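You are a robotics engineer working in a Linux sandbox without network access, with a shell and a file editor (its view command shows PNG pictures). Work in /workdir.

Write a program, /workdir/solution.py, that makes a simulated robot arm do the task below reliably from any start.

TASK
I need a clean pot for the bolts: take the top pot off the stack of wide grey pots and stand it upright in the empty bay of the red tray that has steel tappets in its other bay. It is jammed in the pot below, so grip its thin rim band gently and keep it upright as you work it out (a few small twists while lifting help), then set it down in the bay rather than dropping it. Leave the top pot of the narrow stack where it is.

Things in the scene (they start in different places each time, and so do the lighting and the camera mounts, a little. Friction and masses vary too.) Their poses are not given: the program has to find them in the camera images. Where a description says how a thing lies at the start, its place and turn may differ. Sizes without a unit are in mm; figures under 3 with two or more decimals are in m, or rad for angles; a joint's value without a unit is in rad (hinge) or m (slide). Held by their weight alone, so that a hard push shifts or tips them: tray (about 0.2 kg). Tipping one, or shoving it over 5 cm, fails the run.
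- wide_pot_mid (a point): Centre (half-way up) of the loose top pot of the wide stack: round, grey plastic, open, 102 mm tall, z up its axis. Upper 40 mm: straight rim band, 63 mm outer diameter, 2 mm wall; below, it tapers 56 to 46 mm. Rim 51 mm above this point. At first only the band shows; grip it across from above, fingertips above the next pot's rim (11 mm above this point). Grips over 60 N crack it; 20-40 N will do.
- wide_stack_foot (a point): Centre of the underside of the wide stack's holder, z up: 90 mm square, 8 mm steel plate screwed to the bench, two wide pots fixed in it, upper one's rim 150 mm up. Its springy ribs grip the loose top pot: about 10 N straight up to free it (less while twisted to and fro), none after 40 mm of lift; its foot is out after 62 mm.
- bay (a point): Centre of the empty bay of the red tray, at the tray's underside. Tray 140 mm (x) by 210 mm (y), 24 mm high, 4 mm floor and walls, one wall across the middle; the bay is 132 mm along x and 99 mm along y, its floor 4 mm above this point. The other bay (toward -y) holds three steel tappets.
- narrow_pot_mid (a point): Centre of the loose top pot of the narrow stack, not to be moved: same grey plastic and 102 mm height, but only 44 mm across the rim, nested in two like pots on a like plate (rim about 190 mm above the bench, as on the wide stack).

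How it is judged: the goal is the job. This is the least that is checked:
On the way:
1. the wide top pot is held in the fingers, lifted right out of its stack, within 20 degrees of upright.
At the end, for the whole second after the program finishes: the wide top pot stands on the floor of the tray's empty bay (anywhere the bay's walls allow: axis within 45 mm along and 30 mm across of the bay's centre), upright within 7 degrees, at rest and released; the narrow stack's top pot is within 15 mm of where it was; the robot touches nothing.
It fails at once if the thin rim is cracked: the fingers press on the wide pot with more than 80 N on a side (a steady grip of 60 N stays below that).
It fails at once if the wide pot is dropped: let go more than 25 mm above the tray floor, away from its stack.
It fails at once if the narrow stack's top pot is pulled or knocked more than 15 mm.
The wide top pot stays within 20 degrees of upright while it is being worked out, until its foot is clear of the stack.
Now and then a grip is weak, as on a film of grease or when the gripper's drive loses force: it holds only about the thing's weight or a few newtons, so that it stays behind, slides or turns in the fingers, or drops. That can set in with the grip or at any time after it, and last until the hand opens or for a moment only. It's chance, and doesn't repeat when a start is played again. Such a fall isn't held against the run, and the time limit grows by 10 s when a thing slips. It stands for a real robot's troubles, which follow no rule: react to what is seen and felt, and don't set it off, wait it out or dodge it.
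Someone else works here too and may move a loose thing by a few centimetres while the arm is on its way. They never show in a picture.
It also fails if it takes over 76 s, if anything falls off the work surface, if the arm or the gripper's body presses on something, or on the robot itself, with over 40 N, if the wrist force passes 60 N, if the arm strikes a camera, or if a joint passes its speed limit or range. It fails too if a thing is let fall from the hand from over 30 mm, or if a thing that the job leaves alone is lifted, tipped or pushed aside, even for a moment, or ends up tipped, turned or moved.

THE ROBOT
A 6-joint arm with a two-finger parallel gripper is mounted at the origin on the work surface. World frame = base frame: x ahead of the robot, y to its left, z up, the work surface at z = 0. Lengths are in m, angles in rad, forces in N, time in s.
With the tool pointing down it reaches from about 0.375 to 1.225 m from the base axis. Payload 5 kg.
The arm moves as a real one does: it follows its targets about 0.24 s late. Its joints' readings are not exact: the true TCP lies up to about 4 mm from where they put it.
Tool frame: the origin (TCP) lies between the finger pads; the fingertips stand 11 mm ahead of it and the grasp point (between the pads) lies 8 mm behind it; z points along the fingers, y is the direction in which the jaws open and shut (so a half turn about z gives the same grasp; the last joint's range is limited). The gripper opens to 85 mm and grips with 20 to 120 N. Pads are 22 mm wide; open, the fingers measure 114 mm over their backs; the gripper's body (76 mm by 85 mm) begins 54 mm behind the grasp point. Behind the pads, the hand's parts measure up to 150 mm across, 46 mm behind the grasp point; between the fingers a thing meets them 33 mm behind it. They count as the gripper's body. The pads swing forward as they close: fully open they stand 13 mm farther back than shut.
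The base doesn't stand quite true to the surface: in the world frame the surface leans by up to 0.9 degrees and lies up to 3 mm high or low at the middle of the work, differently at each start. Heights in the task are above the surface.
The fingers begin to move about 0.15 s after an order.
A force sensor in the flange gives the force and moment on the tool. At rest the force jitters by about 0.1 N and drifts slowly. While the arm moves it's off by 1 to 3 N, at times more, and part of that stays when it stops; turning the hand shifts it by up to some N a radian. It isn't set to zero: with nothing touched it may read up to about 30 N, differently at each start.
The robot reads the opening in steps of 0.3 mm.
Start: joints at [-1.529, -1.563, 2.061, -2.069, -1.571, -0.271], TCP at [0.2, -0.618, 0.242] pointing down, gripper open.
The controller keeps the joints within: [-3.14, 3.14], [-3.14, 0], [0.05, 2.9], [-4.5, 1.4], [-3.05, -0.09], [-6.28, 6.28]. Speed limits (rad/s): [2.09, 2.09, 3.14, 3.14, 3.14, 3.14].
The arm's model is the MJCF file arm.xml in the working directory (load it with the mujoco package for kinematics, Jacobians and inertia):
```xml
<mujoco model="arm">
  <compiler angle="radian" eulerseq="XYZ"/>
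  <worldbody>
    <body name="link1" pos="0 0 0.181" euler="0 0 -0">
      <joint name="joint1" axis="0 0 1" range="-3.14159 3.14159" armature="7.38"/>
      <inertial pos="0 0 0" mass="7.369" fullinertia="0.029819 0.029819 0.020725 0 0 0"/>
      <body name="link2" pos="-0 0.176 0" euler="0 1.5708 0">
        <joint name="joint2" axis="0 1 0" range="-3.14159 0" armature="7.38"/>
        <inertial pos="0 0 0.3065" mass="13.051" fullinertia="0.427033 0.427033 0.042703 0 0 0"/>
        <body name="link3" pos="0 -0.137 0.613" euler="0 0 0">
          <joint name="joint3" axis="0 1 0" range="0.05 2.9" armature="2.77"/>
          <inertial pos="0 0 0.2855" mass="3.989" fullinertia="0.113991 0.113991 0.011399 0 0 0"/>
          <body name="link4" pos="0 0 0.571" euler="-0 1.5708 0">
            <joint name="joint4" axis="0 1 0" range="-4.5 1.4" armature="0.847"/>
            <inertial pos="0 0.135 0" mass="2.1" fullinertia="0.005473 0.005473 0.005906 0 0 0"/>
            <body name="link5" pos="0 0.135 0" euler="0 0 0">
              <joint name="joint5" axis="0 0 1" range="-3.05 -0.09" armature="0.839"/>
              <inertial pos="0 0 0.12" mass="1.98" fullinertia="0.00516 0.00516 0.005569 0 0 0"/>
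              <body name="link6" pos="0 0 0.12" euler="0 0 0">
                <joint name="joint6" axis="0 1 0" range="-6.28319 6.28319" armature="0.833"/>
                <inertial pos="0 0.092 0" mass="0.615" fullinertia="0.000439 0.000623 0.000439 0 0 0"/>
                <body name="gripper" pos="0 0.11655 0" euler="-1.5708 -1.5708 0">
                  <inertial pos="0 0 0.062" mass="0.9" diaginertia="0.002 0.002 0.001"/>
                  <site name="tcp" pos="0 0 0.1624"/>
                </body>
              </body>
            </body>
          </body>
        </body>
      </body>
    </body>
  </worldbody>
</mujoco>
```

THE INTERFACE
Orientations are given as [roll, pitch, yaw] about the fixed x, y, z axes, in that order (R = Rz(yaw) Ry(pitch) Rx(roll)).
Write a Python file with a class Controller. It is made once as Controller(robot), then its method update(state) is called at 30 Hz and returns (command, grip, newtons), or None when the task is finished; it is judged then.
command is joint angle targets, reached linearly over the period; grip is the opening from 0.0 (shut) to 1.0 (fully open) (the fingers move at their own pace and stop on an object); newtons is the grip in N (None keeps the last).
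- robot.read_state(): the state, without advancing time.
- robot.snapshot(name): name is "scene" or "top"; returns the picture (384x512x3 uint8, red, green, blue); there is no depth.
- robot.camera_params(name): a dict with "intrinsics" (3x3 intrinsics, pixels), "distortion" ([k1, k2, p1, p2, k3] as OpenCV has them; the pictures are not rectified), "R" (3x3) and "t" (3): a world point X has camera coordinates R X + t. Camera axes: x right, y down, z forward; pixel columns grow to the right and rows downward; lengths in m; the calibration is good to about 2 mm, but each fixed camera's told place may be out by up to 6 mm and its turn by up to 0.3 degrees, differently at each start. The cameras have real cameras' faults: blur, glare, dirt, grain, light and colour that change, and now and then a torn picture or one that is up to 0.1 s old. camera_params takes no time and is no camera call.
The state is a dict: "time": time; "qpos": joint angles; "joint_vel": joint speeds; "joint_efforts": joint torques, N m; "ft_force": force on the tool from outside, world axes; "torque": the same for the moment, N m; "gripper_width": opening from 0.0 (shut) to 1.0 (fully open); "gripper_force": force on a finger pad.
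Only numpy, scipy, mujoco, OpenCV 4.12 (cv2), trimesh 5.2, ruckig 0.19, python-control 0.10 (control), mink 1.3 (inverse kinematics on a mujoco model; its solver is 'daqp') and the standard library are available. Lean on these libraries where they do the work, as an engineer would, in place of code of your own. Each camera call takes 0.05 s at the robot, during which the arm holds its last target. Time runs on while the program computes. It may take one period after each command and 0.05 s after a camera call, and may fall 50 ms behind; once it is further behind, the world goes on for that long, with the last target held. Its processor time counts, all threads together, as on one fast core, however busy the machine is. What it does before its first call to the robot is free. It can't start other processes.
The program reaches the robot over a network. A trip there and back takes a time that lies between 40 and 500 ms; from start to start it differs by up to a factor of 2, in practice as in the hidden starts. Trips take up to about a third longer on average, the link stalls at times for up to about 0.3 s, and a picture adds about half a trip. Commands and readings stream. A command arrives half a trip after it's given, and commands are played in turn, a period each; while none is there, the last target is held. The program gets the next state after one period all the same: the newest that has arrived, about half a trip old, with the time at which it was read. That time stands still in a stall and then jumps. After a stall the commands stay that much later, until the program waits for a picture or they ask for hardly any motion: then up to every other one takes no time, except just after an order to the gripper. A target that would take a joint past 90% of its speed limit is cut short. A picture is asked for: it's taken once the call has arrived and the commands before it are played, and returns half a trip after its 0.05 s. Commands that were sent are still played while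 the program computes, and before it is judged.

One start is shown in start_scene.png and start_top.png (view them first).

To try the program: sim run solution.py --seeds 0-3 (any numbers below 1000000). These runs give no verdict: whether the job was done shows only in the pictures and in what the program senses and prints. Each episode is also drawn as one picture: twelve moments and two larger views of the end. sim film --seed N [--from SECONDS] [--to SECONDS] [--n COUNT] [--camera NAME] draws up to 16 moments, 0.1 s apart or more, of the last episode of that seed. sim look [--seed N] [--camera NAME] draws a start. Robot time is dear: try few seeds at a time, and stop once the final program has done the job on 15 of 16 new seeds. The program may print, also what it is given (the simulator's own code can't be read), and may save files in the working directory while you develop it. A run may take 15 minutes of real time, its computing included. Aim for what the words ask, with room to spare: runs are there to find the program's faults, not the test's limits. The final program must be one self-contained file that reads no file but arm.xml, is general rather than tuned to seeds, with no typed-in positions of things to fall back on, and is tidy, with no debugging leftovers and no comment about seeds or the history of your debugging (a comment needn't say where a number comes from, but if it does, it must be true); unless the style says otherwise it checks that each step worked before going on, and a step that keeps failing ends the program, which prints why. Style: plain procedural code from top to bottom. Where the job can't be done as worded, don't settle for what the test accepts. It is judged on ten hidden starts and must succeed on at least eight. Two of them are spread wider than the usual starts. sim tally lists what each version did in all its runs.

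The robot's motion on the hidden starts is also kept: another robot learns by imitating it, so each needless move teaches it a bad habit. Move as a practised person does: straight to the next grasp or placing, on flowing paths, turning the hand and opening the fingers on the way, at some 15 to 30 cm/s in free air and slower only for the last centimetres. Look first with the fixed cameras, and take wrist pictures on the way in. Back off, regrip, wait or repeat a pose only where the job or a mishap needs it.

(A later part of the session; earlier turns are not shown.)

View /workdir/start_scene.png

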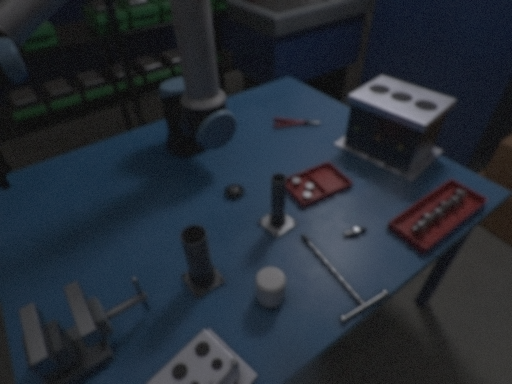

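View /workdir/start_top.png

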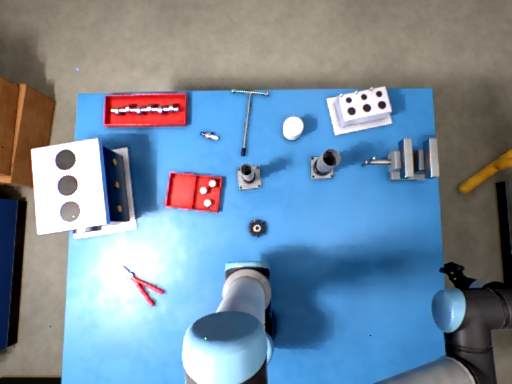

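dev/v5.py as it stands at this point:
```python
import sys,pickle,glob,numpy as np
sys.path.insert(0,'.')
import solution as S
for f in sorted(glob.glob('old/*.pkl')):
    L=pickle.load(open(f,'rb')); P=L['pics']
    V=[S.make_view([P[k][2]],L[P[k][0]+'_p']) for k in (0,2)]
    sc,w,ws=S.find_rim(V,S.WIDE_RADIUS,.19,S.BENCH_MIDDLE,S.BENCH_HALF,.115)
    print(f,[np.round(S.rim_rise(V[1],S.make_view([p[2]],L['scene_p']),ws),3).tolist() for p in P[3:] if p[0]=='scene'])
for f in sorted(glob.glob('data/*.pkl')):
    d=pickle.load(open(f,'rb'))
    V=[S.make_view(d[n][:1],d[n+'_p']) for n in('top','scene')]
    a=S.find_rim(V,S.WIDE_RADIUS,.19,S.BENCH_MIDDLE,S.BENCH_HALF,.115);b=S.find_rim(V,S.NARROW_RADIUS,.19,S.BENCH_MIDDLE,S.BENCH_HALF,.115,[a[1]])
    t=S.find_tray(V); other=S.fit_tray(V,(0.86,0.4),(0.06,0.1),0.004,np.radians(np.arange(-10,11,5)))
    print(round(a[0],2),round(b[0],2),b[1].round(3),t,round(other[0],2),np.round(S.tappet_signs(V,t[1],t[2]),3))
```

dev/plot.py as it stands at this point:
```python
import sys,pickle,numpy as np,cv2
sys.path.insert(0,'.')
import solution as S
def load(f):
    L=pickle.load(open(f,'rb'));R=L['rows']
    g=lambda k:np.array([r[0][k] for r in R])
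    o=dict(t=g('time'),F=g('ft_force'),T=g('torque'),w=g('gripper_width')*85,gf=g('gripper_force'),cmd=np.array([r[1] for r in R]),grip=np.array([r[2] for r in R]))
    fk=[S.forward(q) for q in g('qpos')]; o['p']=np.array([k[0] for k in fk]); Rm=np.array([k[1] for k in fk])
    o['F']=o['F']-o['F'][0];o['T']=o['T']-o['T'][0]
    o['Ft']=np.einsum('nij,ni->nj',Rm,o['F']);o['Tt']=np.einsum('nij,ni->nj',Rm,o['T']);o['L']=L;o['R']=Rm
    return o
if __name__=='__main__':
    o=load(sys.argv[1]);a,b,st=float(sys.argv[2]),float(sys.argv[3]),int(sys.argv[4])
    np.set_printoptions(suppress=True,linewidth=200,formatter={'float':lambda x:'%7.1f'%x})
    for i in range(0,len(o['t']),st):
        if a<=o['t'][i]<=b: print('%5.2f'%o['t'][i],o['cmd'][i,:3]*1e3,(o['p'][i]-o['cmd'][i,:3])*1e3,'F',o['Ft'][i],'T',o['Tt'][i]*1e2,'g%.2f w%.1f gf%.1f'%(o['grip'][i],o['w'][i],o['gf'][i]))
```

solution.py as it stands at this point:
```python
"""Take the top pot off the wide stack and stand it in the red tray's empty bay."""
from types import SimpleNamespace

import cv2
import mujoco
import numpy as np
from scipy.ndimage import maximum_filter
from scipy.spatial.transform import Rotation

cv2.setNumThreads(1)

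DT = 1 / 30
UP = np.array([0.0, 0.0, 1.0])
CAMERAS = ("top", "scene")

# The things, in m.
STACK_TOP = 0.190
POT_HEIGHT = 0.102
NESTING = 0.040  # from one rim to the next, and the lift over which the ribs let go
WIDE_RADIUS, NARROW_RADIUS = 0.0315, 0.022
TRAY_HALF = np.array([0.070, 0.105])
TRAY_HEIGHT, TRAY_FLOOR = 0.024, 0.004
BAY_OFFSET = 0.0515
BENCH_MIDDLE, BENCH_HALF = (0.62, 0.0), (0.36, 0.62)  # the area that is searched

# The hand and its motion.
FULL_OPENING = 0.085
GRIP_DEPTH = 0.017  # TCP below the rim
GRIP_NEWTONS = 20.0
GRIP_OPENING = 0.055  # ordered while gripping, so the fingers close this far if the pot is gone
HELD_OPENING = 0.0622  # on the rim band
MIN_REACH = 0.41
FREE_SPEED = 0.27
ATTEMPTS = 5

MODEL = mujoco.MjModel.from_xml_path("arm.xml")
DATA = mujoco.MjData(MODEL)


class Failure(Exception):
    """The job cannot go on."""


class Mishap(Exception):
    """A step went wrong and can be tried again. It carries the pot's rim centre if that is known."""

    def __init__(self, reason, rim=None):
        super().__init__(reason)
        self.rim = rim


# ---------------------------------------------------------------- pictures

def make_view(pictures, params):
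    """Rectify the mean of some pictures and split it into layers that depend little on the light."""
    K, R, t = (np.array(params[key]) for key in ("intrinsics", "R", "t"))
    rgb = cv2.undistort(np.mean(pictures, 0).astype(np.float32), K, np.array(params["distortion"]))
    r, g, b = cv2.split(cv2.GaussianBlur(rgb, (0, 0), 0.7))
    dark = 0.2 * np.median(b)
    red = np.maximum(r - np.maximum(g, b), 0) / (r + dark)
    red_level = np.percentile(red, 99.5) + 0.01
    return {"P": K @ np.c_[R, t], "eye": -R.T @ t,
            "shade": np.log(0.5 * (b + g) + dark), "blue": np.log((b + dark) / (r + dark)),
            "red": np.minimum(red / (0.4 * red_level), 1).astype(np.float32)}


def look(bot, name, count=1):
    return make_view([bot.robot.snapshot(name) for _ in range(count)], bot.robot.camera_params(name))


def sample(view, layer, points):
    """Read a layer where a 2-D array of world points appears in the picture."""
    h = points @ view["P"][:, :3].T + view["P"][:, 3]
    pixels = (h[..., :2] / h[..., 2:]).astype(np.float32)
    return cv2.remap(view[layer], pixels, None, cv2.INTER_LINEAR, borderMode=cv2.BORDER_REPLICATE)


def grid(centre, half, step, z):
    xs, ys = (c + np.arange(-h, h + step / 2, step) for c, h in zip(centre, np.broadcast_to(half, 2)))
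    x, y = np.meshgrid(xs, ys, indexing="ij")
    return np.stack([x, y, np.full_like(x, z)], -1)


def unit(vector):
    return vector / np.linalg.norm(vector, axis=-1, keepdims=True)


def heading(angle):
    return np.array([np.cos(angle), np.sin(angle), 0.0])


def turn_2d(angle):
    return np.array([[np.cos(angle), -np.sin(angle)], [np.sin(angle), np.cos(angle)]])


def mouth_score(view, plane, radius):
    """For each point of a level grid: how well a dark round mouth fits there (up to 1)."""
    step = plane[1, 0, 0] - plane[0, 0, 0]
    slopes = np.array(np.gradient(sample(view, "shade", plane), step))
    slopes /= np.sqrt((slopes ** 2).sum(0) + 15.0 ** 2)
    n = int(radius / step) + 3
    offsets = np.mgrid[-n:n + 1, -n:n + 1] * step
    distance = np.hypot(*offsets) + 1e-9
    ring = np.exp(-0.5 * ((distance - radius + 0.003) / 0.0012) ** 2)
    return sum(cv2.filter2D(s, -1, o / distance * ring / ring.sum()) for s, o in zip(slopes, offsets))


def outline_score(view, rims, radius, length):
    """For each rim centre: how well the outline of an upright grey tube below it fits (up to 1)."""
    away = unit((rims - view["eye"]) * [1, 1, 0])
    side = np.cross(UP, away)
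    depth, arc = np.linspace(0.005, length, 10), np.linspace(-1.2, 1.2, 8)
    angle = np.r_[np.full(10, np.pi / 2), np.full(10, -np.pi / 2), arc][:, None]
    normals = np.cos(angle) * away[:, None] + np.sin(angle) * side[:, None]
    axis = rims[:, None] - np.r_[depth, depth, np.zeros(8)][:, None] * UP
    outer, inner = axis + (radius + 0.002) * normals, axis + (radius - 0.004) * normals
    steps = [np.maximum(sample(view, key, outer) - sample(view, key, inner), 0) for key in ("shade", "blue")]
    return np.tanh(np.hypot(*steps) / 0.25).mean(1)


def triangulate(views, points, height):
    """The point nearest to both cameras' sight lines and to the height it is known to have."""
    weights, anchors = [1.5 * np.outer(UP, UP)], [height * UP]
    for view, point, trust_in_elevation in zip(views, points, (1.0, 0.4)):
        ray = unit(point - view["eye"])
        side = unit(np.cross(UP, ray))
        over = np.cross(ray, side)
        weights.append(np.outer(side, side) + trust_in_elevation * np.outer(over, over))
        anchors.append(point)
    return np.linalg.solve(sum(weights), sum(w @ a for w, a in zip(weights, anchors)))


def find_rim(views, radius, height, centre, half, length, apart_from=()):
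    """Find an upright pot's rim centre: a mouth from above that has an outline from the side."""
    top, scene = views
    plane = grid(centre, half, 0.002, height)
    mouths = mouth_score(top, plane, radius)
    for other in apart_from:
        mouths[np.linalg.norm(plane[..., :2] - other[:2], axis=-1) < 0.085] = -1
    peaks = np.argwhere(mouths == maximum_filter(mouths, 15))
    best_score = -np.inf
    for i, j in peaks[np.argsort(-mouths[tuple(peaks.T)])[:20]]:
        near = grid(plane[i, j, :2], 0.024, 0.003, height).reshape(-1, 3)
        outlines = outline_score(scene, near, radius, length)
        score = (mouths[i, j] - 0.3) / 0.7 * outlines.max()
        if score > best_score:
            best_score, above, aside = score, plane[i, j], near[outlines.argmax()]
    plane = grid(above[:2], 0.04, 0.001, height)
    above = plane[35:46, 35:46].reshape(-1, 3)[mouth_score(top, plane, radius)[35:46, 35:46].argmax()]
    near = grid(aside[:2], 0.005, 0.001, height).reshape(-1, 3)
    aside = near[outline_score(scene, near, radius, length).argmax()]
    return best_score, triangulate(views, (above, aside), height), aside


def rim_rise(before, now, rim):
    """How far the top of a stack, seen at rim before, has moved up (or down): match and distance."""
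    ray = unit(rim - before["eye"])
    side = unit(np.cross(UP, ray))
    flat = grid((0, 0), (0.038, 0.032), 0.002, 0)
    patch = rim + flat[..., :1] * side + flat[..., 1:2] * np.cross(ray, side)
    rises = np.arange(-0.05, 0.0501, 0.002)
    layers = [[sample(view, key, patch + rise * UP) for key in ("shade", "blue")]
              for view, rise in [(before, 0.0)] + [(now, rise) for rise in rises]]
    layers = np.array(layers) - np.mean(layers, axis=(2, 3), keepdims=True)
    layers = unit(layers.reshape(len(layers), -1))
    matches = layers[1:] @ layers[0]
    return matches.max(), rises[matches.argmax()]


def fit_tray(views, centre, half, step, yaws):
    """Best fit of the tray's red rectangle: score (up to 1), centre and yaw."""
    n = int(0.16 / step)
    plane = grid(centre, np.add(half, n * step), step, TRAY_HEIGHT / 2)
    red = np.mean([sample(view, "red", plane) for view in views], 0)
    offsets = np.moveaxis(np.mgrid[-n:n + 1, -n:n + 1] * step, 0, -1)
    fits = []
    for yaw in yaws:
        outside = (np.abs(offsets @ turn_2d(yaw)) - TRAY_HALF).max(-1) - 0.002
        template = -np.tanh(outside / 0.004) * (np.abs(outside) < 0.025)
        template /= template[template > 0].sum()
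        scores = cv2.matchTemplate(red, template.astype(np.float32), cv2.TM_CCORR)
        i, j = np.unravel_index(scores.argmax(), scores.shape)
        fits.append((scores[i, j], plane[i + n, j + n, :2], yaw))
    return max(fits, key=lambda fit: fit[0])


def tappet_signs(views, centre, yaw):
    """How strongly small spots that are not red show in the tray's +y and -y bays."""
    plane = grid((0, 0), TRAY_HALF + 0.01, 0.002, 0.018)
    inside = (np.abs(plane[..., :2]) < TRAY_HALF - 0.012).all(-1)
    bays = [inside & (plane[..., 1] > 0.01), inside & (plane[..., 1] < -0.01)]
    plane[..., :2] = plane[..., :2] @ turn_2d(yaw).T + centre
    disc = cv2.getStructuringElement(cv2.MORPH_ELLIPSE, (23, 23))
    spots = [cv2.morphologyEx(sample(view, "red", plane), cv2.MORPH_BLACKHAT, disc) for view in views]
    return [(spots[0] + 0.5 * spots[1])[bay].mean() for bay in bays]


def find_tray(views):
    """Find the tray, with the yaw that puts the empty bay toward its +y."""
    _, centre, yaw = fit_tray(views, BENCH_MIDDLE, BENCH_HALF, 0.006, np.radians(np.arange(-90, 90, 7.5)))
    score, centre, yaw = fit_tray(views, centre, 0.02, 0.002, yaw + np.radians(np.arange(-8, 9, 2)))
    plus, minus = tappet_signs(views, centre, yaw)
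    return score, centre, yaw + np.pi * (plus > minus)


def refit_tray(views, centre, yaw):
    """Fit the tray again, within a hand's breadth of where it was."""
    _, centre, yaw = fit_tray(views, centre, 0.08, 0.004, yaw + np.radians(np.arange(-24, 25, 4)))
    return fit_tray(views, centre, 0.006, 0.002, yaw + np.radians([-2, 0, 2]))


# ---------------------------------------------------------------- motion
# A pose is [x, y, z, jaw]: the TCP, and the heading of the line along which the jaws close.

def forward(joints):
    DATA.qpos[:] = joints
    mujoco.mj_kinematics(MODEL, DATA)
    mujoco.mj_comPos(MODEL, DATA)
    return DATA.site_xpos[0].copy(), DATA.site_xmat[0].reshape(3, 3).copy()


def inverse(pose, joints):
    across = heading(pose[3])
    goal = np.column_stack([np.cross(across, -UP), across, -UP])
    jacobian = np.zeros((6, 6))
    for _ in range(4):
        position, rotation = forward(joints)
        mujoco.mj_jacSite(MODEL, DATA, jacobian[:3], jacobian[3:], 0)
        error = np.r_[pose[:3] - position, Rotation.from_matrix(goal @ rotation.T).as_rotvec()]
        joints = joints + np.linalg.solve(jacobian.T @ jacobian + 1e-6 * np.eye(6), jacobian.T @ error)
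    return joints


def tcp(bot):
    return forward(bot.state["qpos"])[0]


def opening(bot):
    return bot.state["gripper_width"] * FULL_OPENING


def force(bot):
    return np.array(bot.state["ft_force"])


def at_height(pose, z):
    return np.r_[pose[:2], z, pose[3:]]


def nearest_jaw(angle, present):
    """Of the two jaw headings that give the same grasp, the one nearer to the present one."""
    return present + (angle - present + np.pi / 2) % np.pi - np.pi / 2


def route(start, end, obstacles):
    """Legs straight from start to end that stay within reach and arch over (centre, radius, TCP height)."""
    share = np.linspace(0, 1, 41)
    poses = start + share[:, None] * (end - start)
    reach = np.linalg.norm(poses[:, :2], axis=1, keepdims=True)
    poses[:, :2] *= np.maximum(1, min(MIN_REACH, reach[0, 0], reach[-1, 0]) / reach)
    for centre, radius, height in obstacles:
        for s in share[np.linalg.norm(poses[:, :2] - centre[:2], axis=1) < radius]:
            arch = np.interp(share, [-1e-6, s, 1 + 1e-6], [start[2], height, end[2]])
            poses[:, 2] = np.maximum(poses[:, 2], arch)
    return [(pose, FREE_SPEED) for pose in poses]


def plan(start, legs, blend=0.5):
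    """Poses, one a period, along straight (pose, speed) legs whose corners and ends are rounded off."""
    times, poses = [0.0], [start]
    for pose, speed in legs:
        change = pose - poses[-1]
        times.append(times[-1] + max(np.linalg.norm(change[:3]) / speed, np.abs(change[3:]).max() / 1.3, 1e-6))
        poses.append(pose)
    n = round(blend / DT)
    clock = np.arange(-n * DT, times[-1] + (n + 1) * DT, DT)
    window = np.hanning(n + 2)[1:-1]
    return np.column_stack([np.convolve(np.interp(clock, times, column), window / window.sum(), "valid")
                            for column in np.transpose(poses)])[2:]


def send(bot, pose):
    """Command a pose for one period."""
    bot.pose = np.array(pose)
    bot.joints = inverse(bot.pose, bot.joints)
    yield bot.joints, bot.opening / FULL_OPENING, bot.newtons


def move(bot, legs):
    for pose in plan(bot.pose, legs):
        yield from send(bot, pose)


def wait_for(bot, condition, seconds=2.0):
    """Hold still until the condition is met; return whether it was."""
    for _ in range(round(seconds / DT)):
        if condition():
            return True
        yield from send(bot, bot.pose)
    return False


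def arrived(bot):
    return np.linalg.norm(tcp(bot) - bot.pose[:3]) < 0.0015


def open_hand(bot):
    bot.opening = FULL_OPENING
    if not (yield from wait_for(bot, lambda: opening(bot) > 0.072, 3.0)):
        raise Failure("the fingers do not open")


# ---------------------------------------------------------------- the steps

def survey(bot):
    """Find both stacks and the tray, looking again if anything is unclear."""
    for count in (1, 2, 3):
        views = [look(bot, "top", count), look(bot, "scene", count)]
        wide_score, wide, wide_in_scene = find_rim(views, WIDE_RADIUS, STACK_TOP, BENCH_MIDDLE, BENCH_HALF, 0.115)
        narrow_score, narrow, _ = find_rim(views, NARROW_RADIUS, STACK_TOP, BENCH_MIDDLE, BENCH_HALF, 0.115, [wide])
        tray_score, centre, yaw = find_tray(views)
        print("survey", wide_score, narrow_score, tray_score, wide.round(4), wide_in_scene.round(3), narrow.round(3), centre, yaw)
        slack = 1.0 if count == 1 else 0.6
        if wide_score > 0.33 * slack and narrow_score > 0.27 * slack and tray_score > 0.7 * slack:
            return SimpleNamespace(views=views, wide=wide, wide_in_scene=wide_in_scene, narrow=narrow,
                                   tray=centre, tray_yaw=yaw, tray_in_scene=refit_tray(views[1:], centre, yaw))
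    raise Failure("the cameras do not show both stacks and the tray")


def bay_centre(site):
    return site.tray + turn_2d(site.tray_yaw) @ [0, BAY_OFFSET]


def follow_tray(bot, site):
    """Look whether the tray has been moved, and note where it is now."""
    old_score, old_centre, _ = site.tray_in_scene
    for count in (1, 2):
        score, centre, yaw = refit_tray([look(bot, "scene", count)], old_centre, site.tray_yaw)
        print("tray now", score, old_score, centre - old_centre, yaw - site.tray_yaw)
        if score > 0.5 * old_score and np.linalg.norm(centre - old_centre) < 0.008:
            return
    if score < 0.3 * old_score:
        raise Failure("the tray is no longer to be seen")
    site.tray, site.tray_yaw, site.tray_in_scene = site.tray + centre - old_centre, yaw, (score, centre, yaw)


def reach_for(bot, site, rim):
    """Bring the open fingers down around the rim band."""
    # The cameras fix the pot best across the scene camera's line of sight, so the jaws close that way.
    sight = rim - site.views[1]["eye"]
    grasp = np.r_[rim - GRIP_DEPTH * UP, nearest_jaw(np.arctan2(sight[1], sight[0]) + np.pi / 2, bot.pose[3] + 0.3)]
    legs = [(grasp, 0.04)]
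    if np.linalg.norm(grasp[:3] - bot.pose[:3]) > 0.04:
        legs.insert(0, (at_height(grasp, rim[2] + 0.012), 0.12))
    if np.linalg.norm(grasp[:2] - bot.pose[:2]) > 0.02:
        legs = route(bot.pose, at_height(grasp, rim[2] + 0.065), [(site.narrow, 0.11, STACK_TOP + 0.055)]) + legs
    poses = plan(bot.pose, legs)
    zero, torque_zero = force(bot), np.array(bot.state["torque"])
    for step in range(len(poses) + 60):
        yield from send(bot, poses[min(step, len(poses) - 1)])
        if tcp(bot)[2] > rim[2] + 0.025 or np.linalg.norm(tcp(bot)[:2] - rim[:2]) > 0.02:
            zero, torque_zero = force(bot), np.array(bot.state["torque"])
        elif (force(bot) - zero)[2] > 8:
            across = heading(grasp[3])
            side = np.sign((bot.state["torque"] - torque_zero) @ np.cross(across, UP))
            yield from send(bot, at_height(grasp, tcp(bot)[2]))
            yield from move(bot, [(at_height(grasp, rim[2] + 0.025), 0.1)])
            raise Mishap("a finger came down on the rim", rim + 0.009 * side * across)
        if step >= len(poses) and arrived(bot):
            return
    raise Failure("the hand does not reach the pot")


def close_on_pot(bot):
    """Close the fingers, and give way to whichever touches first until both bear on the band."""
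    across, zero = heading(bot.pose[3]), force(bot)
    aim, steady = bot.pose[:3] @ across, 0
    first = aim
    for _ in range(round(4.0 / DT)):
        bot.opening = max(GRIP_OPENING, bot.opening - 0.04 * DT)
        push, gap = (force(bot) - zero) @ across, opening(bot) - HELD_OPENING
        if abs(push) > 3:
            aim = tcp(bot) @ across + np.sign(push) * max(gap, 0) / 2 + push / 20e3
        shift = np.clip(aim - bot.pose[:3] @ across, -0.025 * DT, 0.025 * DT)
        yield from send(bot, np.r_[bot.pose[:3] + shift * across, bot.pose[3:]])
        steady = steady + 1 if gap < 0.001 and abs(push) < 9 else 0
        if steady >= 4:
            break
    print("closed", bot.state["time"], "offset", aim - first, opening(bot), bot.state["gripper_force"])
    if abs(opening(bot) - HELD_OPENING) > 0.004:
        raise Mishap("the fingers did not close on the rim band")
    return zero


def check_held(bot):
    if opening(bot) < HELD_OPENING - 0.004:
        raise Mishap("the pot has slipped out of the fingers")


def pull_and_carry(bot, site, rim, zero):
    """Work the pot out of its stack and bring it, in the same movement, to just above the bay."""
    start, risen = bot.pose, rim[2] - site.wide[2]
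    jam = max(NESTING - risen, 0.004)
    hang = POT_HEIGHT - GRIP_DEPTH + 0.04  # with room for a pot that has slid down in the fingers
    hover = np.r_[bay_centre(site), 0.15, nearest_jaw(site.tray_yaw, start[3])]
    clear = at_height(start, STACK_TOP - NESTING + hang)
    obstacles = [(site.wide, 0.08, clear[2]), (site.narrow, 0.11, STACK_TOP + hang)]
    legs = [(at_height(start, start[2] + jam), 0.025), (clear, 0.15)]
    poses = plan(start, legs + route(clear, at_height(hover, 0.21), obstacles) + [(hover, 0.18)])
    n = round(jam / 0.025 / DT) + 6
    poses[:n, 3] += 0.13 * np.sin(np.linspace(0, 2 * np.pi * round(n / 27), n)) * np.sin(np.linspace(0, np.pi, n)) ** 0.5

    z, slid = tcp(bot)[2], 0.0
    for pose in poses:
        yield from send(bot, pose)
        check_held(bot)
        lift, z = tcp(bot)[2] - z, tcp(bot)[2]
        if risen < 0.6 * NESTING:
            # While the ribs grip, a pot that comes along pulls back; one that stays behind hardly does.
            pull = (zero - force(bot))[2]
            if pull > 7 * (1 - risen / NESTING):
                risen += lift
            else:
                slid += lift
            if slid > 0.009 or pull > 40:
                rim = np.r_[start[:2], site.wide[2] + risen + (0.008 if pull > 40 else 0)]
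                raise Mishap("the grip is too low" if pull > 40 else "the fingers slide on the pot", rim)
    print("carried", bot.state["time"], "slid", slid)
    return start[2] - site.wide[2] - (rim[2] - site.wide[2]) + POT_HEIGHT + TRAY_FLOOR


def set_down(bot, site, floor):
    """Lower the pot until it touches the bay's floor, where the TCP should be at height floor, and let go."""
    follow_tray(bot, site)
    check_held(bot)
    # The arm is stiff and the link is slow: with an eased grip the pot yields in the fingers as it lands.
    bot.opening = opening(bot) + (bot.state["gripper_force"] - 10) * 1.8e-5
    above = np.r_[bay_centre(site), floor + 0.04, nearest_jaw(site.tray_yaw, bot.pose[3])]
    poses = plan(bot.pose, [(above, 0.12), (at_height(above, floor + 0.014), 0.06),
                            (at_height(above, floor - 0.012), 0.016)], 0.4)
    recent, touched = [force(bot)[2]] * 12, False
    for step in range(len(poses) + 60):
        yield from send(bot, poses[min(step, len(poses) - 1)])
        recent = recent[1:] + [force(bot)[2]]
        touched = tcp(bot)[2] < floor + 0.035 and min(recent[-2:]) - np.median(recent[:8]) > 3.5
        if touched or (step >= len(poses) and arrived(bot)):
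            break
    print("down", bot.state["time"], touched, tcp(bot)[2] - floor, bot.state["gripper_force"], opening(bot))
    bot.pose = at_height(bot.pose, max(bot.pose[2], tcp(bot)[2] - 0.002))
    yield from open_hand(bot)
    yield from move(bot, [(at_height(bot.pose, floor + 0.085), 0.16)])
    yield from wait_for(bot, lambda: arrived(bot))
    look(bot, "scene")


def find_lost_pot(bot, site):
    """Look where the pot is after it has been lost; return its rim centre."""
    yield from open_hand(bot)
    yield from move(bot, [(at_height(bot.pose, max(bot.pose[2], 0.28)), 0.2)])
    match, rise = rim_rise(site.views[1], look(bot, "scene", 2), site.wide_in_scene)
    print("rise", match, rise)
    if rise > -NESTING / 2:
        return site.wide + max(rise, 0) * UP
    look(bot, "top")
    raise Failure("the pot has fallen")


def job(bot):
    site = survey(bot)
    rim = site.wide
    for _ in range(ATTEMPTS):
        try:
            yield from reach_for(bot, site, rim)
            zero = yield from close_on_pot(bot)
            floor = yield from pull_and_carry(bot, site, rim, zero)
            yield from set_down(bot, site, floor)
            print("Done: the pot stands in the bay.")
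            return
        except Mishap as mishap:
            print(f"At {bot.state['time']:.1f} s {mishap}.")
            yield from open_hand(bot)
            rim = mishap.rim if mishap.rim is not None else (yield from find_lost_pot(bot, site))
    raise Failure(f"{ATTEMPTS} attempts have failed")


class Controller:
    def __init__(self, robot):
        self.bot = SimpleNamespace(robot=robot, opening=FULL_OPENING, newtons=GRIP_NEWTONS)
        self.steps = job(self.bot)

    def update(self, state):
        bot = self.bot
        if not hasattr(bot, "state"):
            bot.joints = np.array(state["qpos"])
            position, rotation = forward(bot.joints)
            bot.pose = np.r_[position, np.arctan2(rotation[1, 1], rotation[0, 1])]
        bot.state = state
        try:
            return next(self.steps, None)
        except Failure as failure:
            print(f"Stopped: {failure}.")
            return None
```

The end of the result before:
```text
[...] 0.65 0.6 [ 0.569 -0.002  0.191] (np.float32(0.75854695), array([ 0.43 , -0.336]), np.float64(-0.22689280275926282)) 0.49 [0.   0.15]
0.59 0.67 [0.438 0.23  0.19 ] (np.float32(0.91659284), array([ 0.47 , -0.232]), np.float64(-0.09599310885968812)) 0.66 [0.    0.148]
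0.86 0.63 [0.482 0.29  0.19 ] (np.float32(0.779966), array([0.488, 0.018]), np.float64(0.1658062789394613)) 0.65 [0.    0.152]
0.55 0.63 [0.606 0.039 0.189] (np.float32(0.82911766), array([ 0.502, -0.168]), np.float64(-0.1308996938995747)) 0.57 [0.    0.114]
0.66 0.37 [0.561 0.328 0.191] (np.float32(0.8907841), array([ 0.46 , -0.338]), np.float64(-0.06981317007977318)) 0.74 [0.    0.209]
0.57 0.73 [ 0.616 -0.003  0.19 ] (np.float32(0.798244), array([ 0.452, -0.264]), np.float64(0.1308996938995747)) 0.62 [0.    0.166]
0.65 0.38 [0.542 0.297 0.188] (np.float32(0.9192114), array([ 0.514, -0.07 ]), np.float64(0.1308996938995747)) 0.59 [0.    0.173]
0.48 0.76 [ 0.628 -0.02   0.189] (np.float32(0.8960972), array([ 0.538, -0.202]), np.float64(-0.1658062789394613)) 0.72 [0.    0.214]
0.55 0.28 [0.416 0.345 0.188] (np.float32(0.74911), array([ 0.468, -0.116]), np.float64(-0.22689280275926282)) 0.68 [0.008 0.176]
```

```bash
cd /workdir; python - <<'E'
s=open('solution.py').read()
s=s.replace("n = int(0.16 / step)","n = int(0.2 / step)")
s=s.replace('''        template = -np.tanh(outside / 0.004) * (np.abs(outside) < 0.025)
''','''        template = -np.tanh(outside / 0.004) * (np.abs(outside) < 0.025)
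        template[(outside > 0.02) & (outside < 0.06)] = -1.5  # tells it from a longer red tray
''')
s=s.replace('''    return score, centre, yaw + np.pi * (plus > minus)''','''    one_bay_empty = min(plus, minus) < 0.6 * max(plus, minus)
    return score * one_bay_empty, centre, yaw + np.pi * (plus > minus)''')
s=s.replace('''    return start[2] - site.wide[2] - (rim[2] - site.wide[2]) + POT_HEIGHT + TRAY_FLOOR
''','').replace("floor = yield from pull","yield from pull").replace("set_down(bot, site, floor)","set_down(bot, site)")
s=s.replace('''    """Lower the pot until it touches the bay's floor, where the TCP should be at height floor, and let go."""
''','''    """Lower the pot until it touches the bay's floor, and let go."""
    floor = TRAY_FLOOR + POT_HEIGHT - GRIP_DEPTH  # the TCP's height at which it should touch
''')
open('solution.py','w').write(s)
E
python dev/v5.py | tail -12;  cat solution.py dev/tail.py > dev/run.py; sim run dev/run.py --seeds 8-13
```

```text
0.62 0.7 [ 0.582 -0.047  0.189] (np.float32(0.84775025), array([0.492, 0.332]), np.float64(0.03490658503988659)) -0.07 [0.    0.145]
0.35 0.67 [ 0.438 -0.252  0.189] (np.float32(0.85844743), array([ 0.542, -0.088]), np.float64(-0.19198621771937624)) -0.09 [0.  0.1]
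0.52 0.48 [0.581 0.041 0.187] (np.float32(0.81308115), array([0.406, 0.156]), np.float64(0.22689280275926282)) 0.14 [0.006 0.288]
0.65 0.6 [ 0.569 -0.002  0.191] (np.float32(0.7558321), array([ 0.43 , -0.336]), np.float64(-0.22689280275926282)) -0.28 [0.   0.15]
0.59 0.67 [0.438 0.23  0.19 ] (np.float32(0.91659284), array([ 0.47 , -0.232]), np.float64(-0.09599310885968812)) 0.01 [0.    0.148]
0.86 0.63 [0.482 0.29  0.19 ] (np.float32(0.77972114), array([0.488, 0.018]), np.float64(0.1658062789394613)) -0.06 [0.    0.152]
0.55 0.63 [0.606 0.039 0.189] (np.float32(0.82903135), array([ 0.502, -0.168]), np.float64(-0.1308996938995747)) -0.21 [0.    0.114]
0.66 0.37 [0.561 0.328 0.191] (np.float32(0.8849336), array([ 0.46 , -0.338]), np.float64(-0.06981317007977318)) -0.07 [0.    0.209]
0.57 0.73 [ 0.616 -0.003  0.19 ] (np.float32(0.79824394), array([ 0.452, -0.264]), np.float64(0.1308996938995747)) -0.16 [0.    0.166]
0.65 0.38 [0.542 0.297 0.188] (np.float32(0.9192066), array([ 0.514, -0.07 ]), np.float64(0.1308996938995747)) -0.24 [0.    0.173]
0.48 0.76 [ 0.628 -0.02   0.189] (np.float32(0.8960972), array([ 0.538, -0.202]), np.float64(-0.1658062789394613)) -0.01 [0.    0.214]
0.55 0.28 [0.416 0.345 0.188] (np.float32(0.7418319), array([ 0.468, -0.116]), np.float64(-0.22689280275926282)) -0.07 [0.008 0.176]
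seed 8: ran (16.31 s, 0.24 s of it while the program computed)
  peaks (forces smoothed over 0.04 s; joint_speed as a share of its limit): {'wrist_N': 41.74, 'joint_speed': 0.54}
  printed:
    /workdir/logs/218062_13564.pkl
    survey 0.651778 0.38456094 0.9192066 [ 0.3748 -0.2546  0.1884] [ 0.392 -0.257  0.19 ] [0.542 0.297 0.188] [ 0.514 -0.07 ] 0.1308996938995747
    closed 5.7583 offset -0.003677818404551003 0.062187353629976586 18.438613323960453
    carried 9.6667 slid 0.000400668606014315
    tray now 0.8676812 0.9290426 [ 0.002 -0.002] 0.0
    down 12.3917 True -0.001781834601196186 16.355925472453237 0.062187353629976586
    Done: the pot stands in the bay.
seed 9: ran (17.47 s, 0.2 s of it while the program computed)
  peaks (forces smoothed over 0.04 s; joint_speed as a share of its limit): {'wrist_N': 31.28, 'joint_speed': 0.31}
  printed:
    /workdir/logs/218062_13570.pkl
    survey 0.57445055 0.72847915 0.79824394 [0.5785 0.2277 0.1899] [0.58 0.22 0.19] [ 0.616 -0.003  0.19 ] [ 0.452 -0.264] 0.1308996938995747
    closed 7.25 offset 0.0008130369342211896 0.06190468384074942 19.94702178519219
    carried 11.9167 slid 0.0004209390275119185
    tray now 0.8764027 0.91811043 [ 0.002 -0.002] 0.0
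    down 14.0417 True 0.004083202318446305 15.118234176188707 0.062187353629976586
    Done: the pot stands in the bay.
seed 10: ran (18.97 s, 0.21 s of it while the program computed)
  peaks (forces smoothed over 0.04 s; joint_speed as a share of its limit): {'wrist_N': 46.56, 'joint_speed': 0.32}
  printed:
    /workdir/logs/218062_13568.pkl
    survey 0.48399627 0.764587 0.8960972 [0.5792 0.3105 0.1885] [0.588 0.303 0.19 ] [ 0.628 -0.02   0.189] [ 0.538 -0.202] -0.1658062789394613
    closed 7.75 offset 0.004723893252315259 0.062187353629976586 19.44998645223677
    carried 12.5917 slid 0.0004064750261825456
    tray now 0.83636 0.89150697 [2.00000000e-03 3.88578059e-16] -0.034906585039886584
    down 15.2417 True -0.003040896102393831 20.036641038022935 0.062187353629976586
    Done: the pot stands in the bay.
seed 11: ran (16.2 s, 0.21 s of it while the program computed)
  peaks (forces smoothed over 0.04 s; joint_speed as a share of its limit): {'wrist_N': 41.04, 'joint_speed': 0.51}
  printed:
    /workdir/logs/218062_13567.pkl
    survey 0.5489197 0.28013647 0.7418319 [ 0.5008 -0.3103  0.1884] [ 0.511 -0.314  0.19 ] [0.416 0.345 0.188] [ 0.468 -0.116] -0.22689280275926282
    closed 5.7333 offset -0.0035236184985854013 0.062187353629976586 18.965011099353433
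    carried 9.7917 slid 0.0004561133988739696
    tray now 0.8771517 0.91632104 [3.88578059e-16 3.88578059e-16] 0.0
    down 12.4333 True -0.0018860769835674085 13.829828447196633 0.062187353629976586
    Done: the pot stands in the bay.
seed 12: ran (21.31 s, 0.37 s of it while the program computed)
  peaks (forces smoothed over 0.04 s; joint_speed as a share of its limit): {'wrist_N': 43.66, 'joint_speed': 0.33}
  printed:
    /workdir/logs/218085_13770.pkl
    survey 0.23421086 0.4791175 0.9381347 [0.5285 0.3581 0.1901] [0.527 0.364 0.19 ] [0.592 0.075 0.189] [ 0.64  -0.234] -0.1658062789394613
    survey 0.23655075 0.47771847 0.93795115 [0.5281 0.3576 0.1901] [0.527 0.362 0.19 ] [0.591 0.075 0.189] [ 0.64  -0.234] -0.1658062789394613
    closed 10.15 offset 0.0020086935819161322 0.062187353629976586 19.64330226648599
    carried 15.1833 slid 0.0002763967023475533
    tray now 0.8627717 0.9478322 [4.44089210e-16 3.88578059e-16] 0.0
    down 17.45 True 0.005900647714638607 16.16879745852202 0.062187353629976586
    Done: the pot stands in the bay.
seed 13: ran (19.99 s, 0.2 s of it while the program computed)
  peaks (forces smoothed over 0.04 s; joint_speed as a share of its limit): {'wrist_N': 47.13, 'joint_speed': 0.33}
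  printed:
    /workdir/logs/218090_14008.pkl
    survey 0.46035063 0.7488166 0.8553891 [0.4443 0.3721 0.1902] [0.445 0.363 0.19 ] [0.624 0.029 0.19 ] [ 0.566 -0.234] -0.1308996938995747
    closed 8.3 offset 0.004786514177685053 0.06190468384074942 19.771855241269805
    carried 13.4083 slid 0.00020399300034509849
    tray now 0.85980815 0.9287701 [4.44089210e-16 3.88578059e-16] 0.0
    down 16.1583 True -0.002684029691733064 19.637410017749062 0.06190468384074942
    Done: the pot stands in the bay.
seed 8 drawn, picture: /workdir/pics/film_26_8.png
seed 9 drawn, picture: /workdir/pics/film_26_9.png
seed 10 drawn, picture: /workdir/pics/film_26_10.png
seed 11 drawn, picture: /workdir/pics/film_26_11.png
seed 12 drawn, picture: /workdir/pics/film_26_12.png
seed 13 drawn, picture: /workdir/pics/film_26_13.png
6 run
```

```bash
cd /workdir; c() { python dev/plot.py "$@" | cut -c1-6,24-32,49-90,120-; echo; }; c logs/218062_13568.pkl 6.3 8.8 2; c logs/218062_13568.pkl 12.8 16.2 3; c logs/218090_14008.pkl 7 9 2;  c logs/218090_14008.pkl 15.6 17 2; c logs/218062_13564.pkl 12 13 2
```

View /workdir/pics/film_26_12.png

```text
 6.35   171.5]      1.6] F [    0.1     0.3     0.0] T [  w85.1 gf0.0
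 6.41   171.5]      0.9] F [    0.0     0.4    -0.5] T [  w85.1 gf0.0
 6.48   171.5]      0.5] F [    0.2     0.2    -0.4] T [  w85.1 gf0.0
 6.55   171.5]      0.2] F [   -0.0     0.7    -0.6] T [  w85.1 gf0.0
 6.62   171.5]      0.1] F [    0.2     0.7    -0.6] T [  w85.1 gf0.0
 6.67   171.5]      0.1] F [    0.2     0.4    -0.7] T [  w85.1 gf0.0
 6.75   171.5]      0.0] F [    0.1    -0.1    -0.7] T [  w83.1 gf0.0
 6.81   171.5]      0.0] F [    0.2     0.4    -0.8] T [  w81.1 gf0.0
 6.88   171.5]      0.0] F [    0.2     0.4    -0.3] T [  w78.0 gf0.0
 6.94   171.5]      0.0] F [    0.4     0.3    -0.6] T [  w75.8 gf0.0
 7.02   171.5]      0.0] F [    0.3    17.2   -15.8] T [  w72.6 gf8.2
 7.08   171.5]      0.1] F [    0.1    25.5   -23.0] T [  w70.1 gf12.2
 7.15   171.5]      0.3] F [   -0.7    29.0   -28.1] T [  w68.1 gf14.6
 7.22   171.5]      0.3] F [   -0.3    29.6   -27.5] T [  w68.1 gf14.7
 7.28   171.5]      0.3] F [   -0.2    29.9   -28.0] T [  w68.1 gf14.8
 7.35   171.5]      0.4] F [   -0.4    29.1   -29.1] T [  w67.8 gf14.5
 7.41   171.5]      0.5] F [   -0.5    28.4   -30.8] T [  w67.3 gf14.0
 7.48   171.5]      0.4] F [    0.3    29.9   -27.9] T [  w64.4 gf15.5
 7.55   171.5]      0.3] F [    0.9    21.7   -24.1] T [  w62.5 gf15.9
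 7.62   171.5]      0.5] F [    0.2     8.3   -12.1] T [  w62.2 gf18.9
 7.67   171.5]      0.5] F [   -0.1     5.4   -10.8] T [  w62.2 gf19.5
 7.75   171.5]      0.6] F [   -0.5     3.9   -10.0] T [  w62.2 gf19.4
 7.82   171.5]      0.5] F [   -0.7     3.0    -9.6] T [  w62.2 gf19.5
 7.88   171.8]      0.2] F [   -0.6     3.0    -9.8] T [  w62.2 gf19.6
 7.96   172.4]     -0.4] F [   -1.4     6.2   -12.0] T [  w62.2 gf19.8
 8.01   173.5]     -1.5] F [   -2.0     8.1   -13.3] T [  w62.2 gf20.0
 8.08   174.9]     -2.9] F [   -1.9     7.9   -13.6] T [  w62.2 gf20.0
 8.15   176.5]     -4.5] F [   -1.8     7.8   -12.6] T [  w62.2 gf19.9
 8.22   178.1]     -6.1] F [   -0.8     9.5   -10.5] T [  w62.2 gf19.8
 8.27   179.8]     -7.6] F [   -0.6     6.2    -6.1] T [  w62.2 gf20.4
 8.36   181.5]     -9.0] F [    0.2     2.0     5.3] T [  w62.2 gf23.3
 8.42   183.1]    -10.3] F [    0.0     1.4    10.3] T [  w62.2 gf24.4
 8.48   184.8]    -11.1] F [    1.2     0.9    12.3] T [  w62.2 gf24.9
 8.54   186.5]    -11.7] F [    1.2     0.9    14.3] T [  w61.9 gf25.3
 8.62   188.1]    -11.8] F [    1.3     0.7    13.4] T [  w61.9 gf25.4
 8.68   189.8]    -11.9] F [    1.0     0.8    15.5] T [  w61.9 gf25.4
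 8.75   191.5]    -11.9] F [    1.2     0.5    15.5] T [  w61.9 gf25.4

12.96   148.5]      2.3] F [   -0.8    -0.5    -0.3] T [  w61.9 gf26.7
12.96   142.6]      8.2] F [   -0.8    -0.5    -0.3] T [  w61.9 gf26.7
13.17   133.2]     16.8] F [   -0.7    -0.2    -0.1] T [  w61.9 gf26.7
13.28   124.9]     25.1] F [   -0.6     0.2    -0.2] T [  w62.2 gf18.7
13.37   118.5]     31.2] F [   -0.8     0.2    -0.2] T [  w62.2 gf18.6
13.47   112.5]     35.4] F [   -0.2    -0.7    -0.9] T [  w62.2 gf18.6
13.56   107.0]     36.5] F [   -0.7    -0.3    -0.4] T [  w62.2 gf18.6
13.68   103.0]     32.0] F [   -0.7     0.5     0.0] T [  w62.2 gf18.6
13.77   100.8]     27.4] F [   -0.6    -0.2     0.8] T [  w62.2 gf18.6
13.88    99.1]     21.7] F [   -0.9    -0.2     0.3] T [  w62.2 gf18.6
13.97    97.5]     17.5] F [   -0.2     0.4     0.2] T [  w62.2 gf18.6
14.07    95.9]     13.6] F [   -0.0     0.1     0.4] T [  w62.2 gf18.6
14.18    94.3]     10.6] F [   -0.4    -0.1     0.2] T [  w62.2 gf18.6
14.28    92.7]      9.3] F [   -1.2     0.2     0.0] T [  w62.2 gf18.6
14.38    91.1]      8.8] F [   -0.6     0.5     0.2] T [  w62.2 gf18.6
14.46    89.5]      8.9] F [   -0.4    -0.1     0.5] T [  w62.2 gf18.6
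14.57    87.9]      8.6] F [   -0.9     0.1    -0.2] T [  w62.2 gf18.6
14.68    86.3]      8.5] F [   -0.9    -0.1     0.6] T [  w62.2 gf18.6
14.78    84.7]      8.4] F [   -1.0     0.4     0.6] T [  w62.2 gf18.6
14.88    83.1]      8.4] F [   -0.7    -0.5     0.2] T [  w62.2 gf18.6
14.97    81.5]      8.6] F [   -1.0     0.0     0.1] T [  w62.2 gf18.6
15.07    79.9]      8.4] F [   -0.6    -0.5    -0.3] T [  w62.2 gf18.6
15.18    78.4]      8.4] F [   -0.4    -0.2     0.1] T [  w62.2 gf18.6
15.28    84.0]      1.9] F [   -3.4     3.6   -23.4] T [  w62.2 gf20.3
15.38    84.0]      1.2] F [   -6.0     4.0   -37.8] T [  w62.2 gf22.4
15.47    84.0]      0.2] F [   -4.8     8.1   -44.6] T [  w62.2 gf23.9
15.57    84.0]     -1.2] F [   -3.3    10.4   -47.6] T [  w62.2 gf25.0
15.68    84.0]     -1.5] F [    0.3    -0.6    -0.8] T [  w63.6 gf0.0
15.78    84.0]     -1.4] F [   -0.6    -0.1     0.3] T [  w77.2 gf0.0
15.87    85.1]     -1.8] F [   -0.3    -0.5    -0.1] T [  w84.8 gf0.0
15.97    90.2]     -6.5] F [    0.0    -0.0    -0.1] T [  w85.1 gf0.0
16.07   101.1]    -17.2] F [   -0.2     0.1    -0.1] T [  w85.1 gf0.0
16.18   116.0]    -32.1] F [   -0.1    -0.1     0.4] T [  w85.1 gf0.0

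 7.03   173.2]      0.0] F [    0.8     0.4    -0.2] T [  w83.7 gf0.0
 7.10   173.2]      0.0] F [    0.7     0.2     0.2] T [  w82.3 gf0.0
 7.17   173.2]      0.0] F [    0.6     0.4    -0.7] T [  w82.3 gf0.0
 7.24   173.2]      0.0] F [    0.8     0.4    -0.2] T [  w80.3 gf0.0
 7.31   173.2]      0.0] F [    0.7     0.1    -0.3] T [  w77.5 gf0.0
 7.38   173.2]      0.0] F [    0.6     0.5    -0.6] T [  w74.9 gf0.0
 7.44   173.2]      0.0] F [    0.4    21.7   -22.0] T [  w72.4 gf10.6
 7.49   173.2]      0.1] F [    0.3    20.8   -21.7] T [  w70.7 gf10.3
 7.56   173.2]      0.2] F [    0.5    29.2   -29.4] T [  w69.0 gf14.3
 7.64   173.2]      0.2] F [    0.7    29.1   -29.3] T [  w68.4 gf14.4
 7.71   173.2]      0.3] F [    0.3    28.4   -29.2] T [  w68.4 gf14.4
 7.78   173.2]      0.3] F [    0.6    28.8   -29.3] T [  w68.4 gf14.4
 7.84   173.2]      0.3] F [    0.3    27.9   -29.2] T [  w68.4 gf14.3
 7.88   173.2]      0.3] F [    0.2    28.1   -30.0] T [  w68.1 gf14.1
 7.97   173.2]      0.4] F [    1.7    30.0   -30.5] T [  w66.1 gf15.1
 8.04   173.2]      0.3] F [    2.3    26.2   -27.6] T [  w63.9 gf13.8
 8.11   173.2]      0.3] F [    1.6    16.7   -20.5] T [  w62.2 gf17.0
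 8.18   173.2]      0.5] F [    2.0     5.8   -10.5] T [  w61.9 gf19.3
 8.23   173.2]      0.5] F [    1.5     3.7    -9.9] T [  w61.9 gf19.8
 8.30   173.2]      0.5] F [    1.5     2.8    -9.3] T [  w61.9 gf19.8
 8.37   173.3]      0.4] F [    2.0     2.1    -8.3] T [  w61.9 gf19.8
 8.43   173.6]      0.2] F [    2.1     1.5    -8.4] T [  w61.9 gf19.9
 8.50   174.2]     -0.5] F [    2.2     1.4    -7.8] T [  w61.9 gf19.9
 8.57   175.3]     -1.5] F [    1.9     4.3   -10.8] T [  w61.9 gf20.2
 8.63   176.7]     -2.9] F [    1.8     6.7   -12.8] T [  w61.9 gf20.4
 8.69   178.2]     -4.5] F [    1.3     7.2   -13.0] T [  w61.9 gf20.4
 8.77   179.9]     -6.2] F [    2.3     9.5   -14.3] T [  w61.9 gf20.3
 8.84   181.6]     -7.8] F [    3.0     6.8    -8.6] T [  w61.9 gf19.9
 8.90   183.2]     -9.4] F [    2.6     5.8    -3.8] T [  w61.9 gf21.0
 8.97   184.9]    -10.8] F [    3.4     1.4     7.7] T [  w61.9 gf23.7

15.66    85.8]      7.9] F [   -0.9    -0.7     0.1] T [  w61.9 gf18.0
15.72    84.7]      7.9] F [   -1.5    -0.9    -0.0] T [  w61.9 gf18.0
15.80    83.7]      7.8] F [   -1.2    -1.1     0.3] T [  w61.9 gf18.0
15.84    82.6]      8.2] F [   -1.4    -0.4     0.0] T [  w61.9 gf18.0
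15.93    81.5]      7.8] F [   -1.0     0.1     0.4] T [  w61.9 gf18.0
15.99    80.5]      7.9] F [   -1.2    -0.6     0.3] T [  w61.9 gf18.0
16.06    79.4]      7.9] F [   -1.3    -0.8     0.2] T [  w61.9 gf18.0
16.12    78.4]      8.1] F [   -4.0     3.6   -18.5] T [  w61.9 gf19.4
16.19    84.3]      1.8] F [   -4.6     1.2   -24.7] T [  w61.9 gf19.8
16.27    84.3]      1.3] F [   -5.8     3.3   -35.9] T [  w61.9 gf21.4
16.33    84.3]      0.8] F [   -7.3     8.7   -45.3] T [  w62.2 gf22.8
16.40    84.3]     -0.1] F [   -5.7     7.7   -47.7] T [  w62.2 gf23.4
16.45    84.3]     -0.8] F [   -4.7     7.7   -44.6] T [  w62.2 gf23.5
16.53    84.3]     -1.2] F [   -2.1    -1.0   -23.5] T [  w62.2 gf21.6
16.58    84.3]     -1.4] F [   -1.0    -0.3    -0.4] T [  w66.7 gf0.0
16.66    84.5]     -1.4] F [   -1.5    -0.7    -0.5] T [  w76.9 gf0.0
16.73    85.5]     -1.9] F [   -1.4    -1.2    -0.1] T [  w84.8 gf0.0
16.78    88.3]     -4.4] F [   -1.3    -1.1     0.1] T [  w85.1 gf0.0
16.85    93.6]     -9.5] F [   -1.2    -0.7    -0.2] T [  w85.1 gf0.0
16.93   101.5]    -17.3] F [   -1.5    -1.3    -0.3] T [  w85.1 gf0.0
17.00   111.1]    -26.9] F [   -1.2    -0.9    -0.0] T [  w85.1 gf0.0

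12.06    82.1]     10.0] F [   -0.4     0.1     0.8] T [  w62.2 gf14.7
12.12    81.0]     10.0] F [   -0.7     1.1     0.1] T [  w62.2 gf14.7
12.18    79.9]     10.3] F [   -0.9     0.7    -0.1] T [  w62.2 gf14.7
12.26    78.9]     10.0] F [   -0.6     0.2    -0.7] T [  w62.2 gf14.7
12.32    78.0]     10.0] F [   -1.3     0.3    -0.2] T [  w62.2 gf14.7
12.39    85.2]      2.0] F [   -4.8     4.0   -24.8] T [  w62.2 gf16.4
12.45    85.2]      1.7] F [   -5.7     5.5   -34.8] T [  w62.2 gf17.4
12.53    85.2]      0.9] F [   -5.5     8.7   -37.4] T [  w62.2 gf18.4
12.59    85.2]     -0.1] F [   -4.7     9.8   -38.1] T [  w62.2 gf18.9
12.65    85.2]     -1.0] F [   -3.6    10.1   -36.7] T [  w62.2 gf19.1
12.72    85.2]     -2.2] F [   -2.8     9.3   -38.4] T [  w62.2 gf19.9
12.79    85.2]     -3.1] F [   -2.0    10.0   -39.5] T [  w62.2 gf20.5
12.86    85.2]     -3.9] F [   -1.7    10.2   -40.1] T [  w62.2 gf21.3
12.93    85.2]     -3.4] F [   -1.2     0.3     0.6] T [  w63.6 gf0.0
12.99    85.2]     -2.6] F [   -0.8     0.1     0.7] T [  w72.6 gf0.0
```

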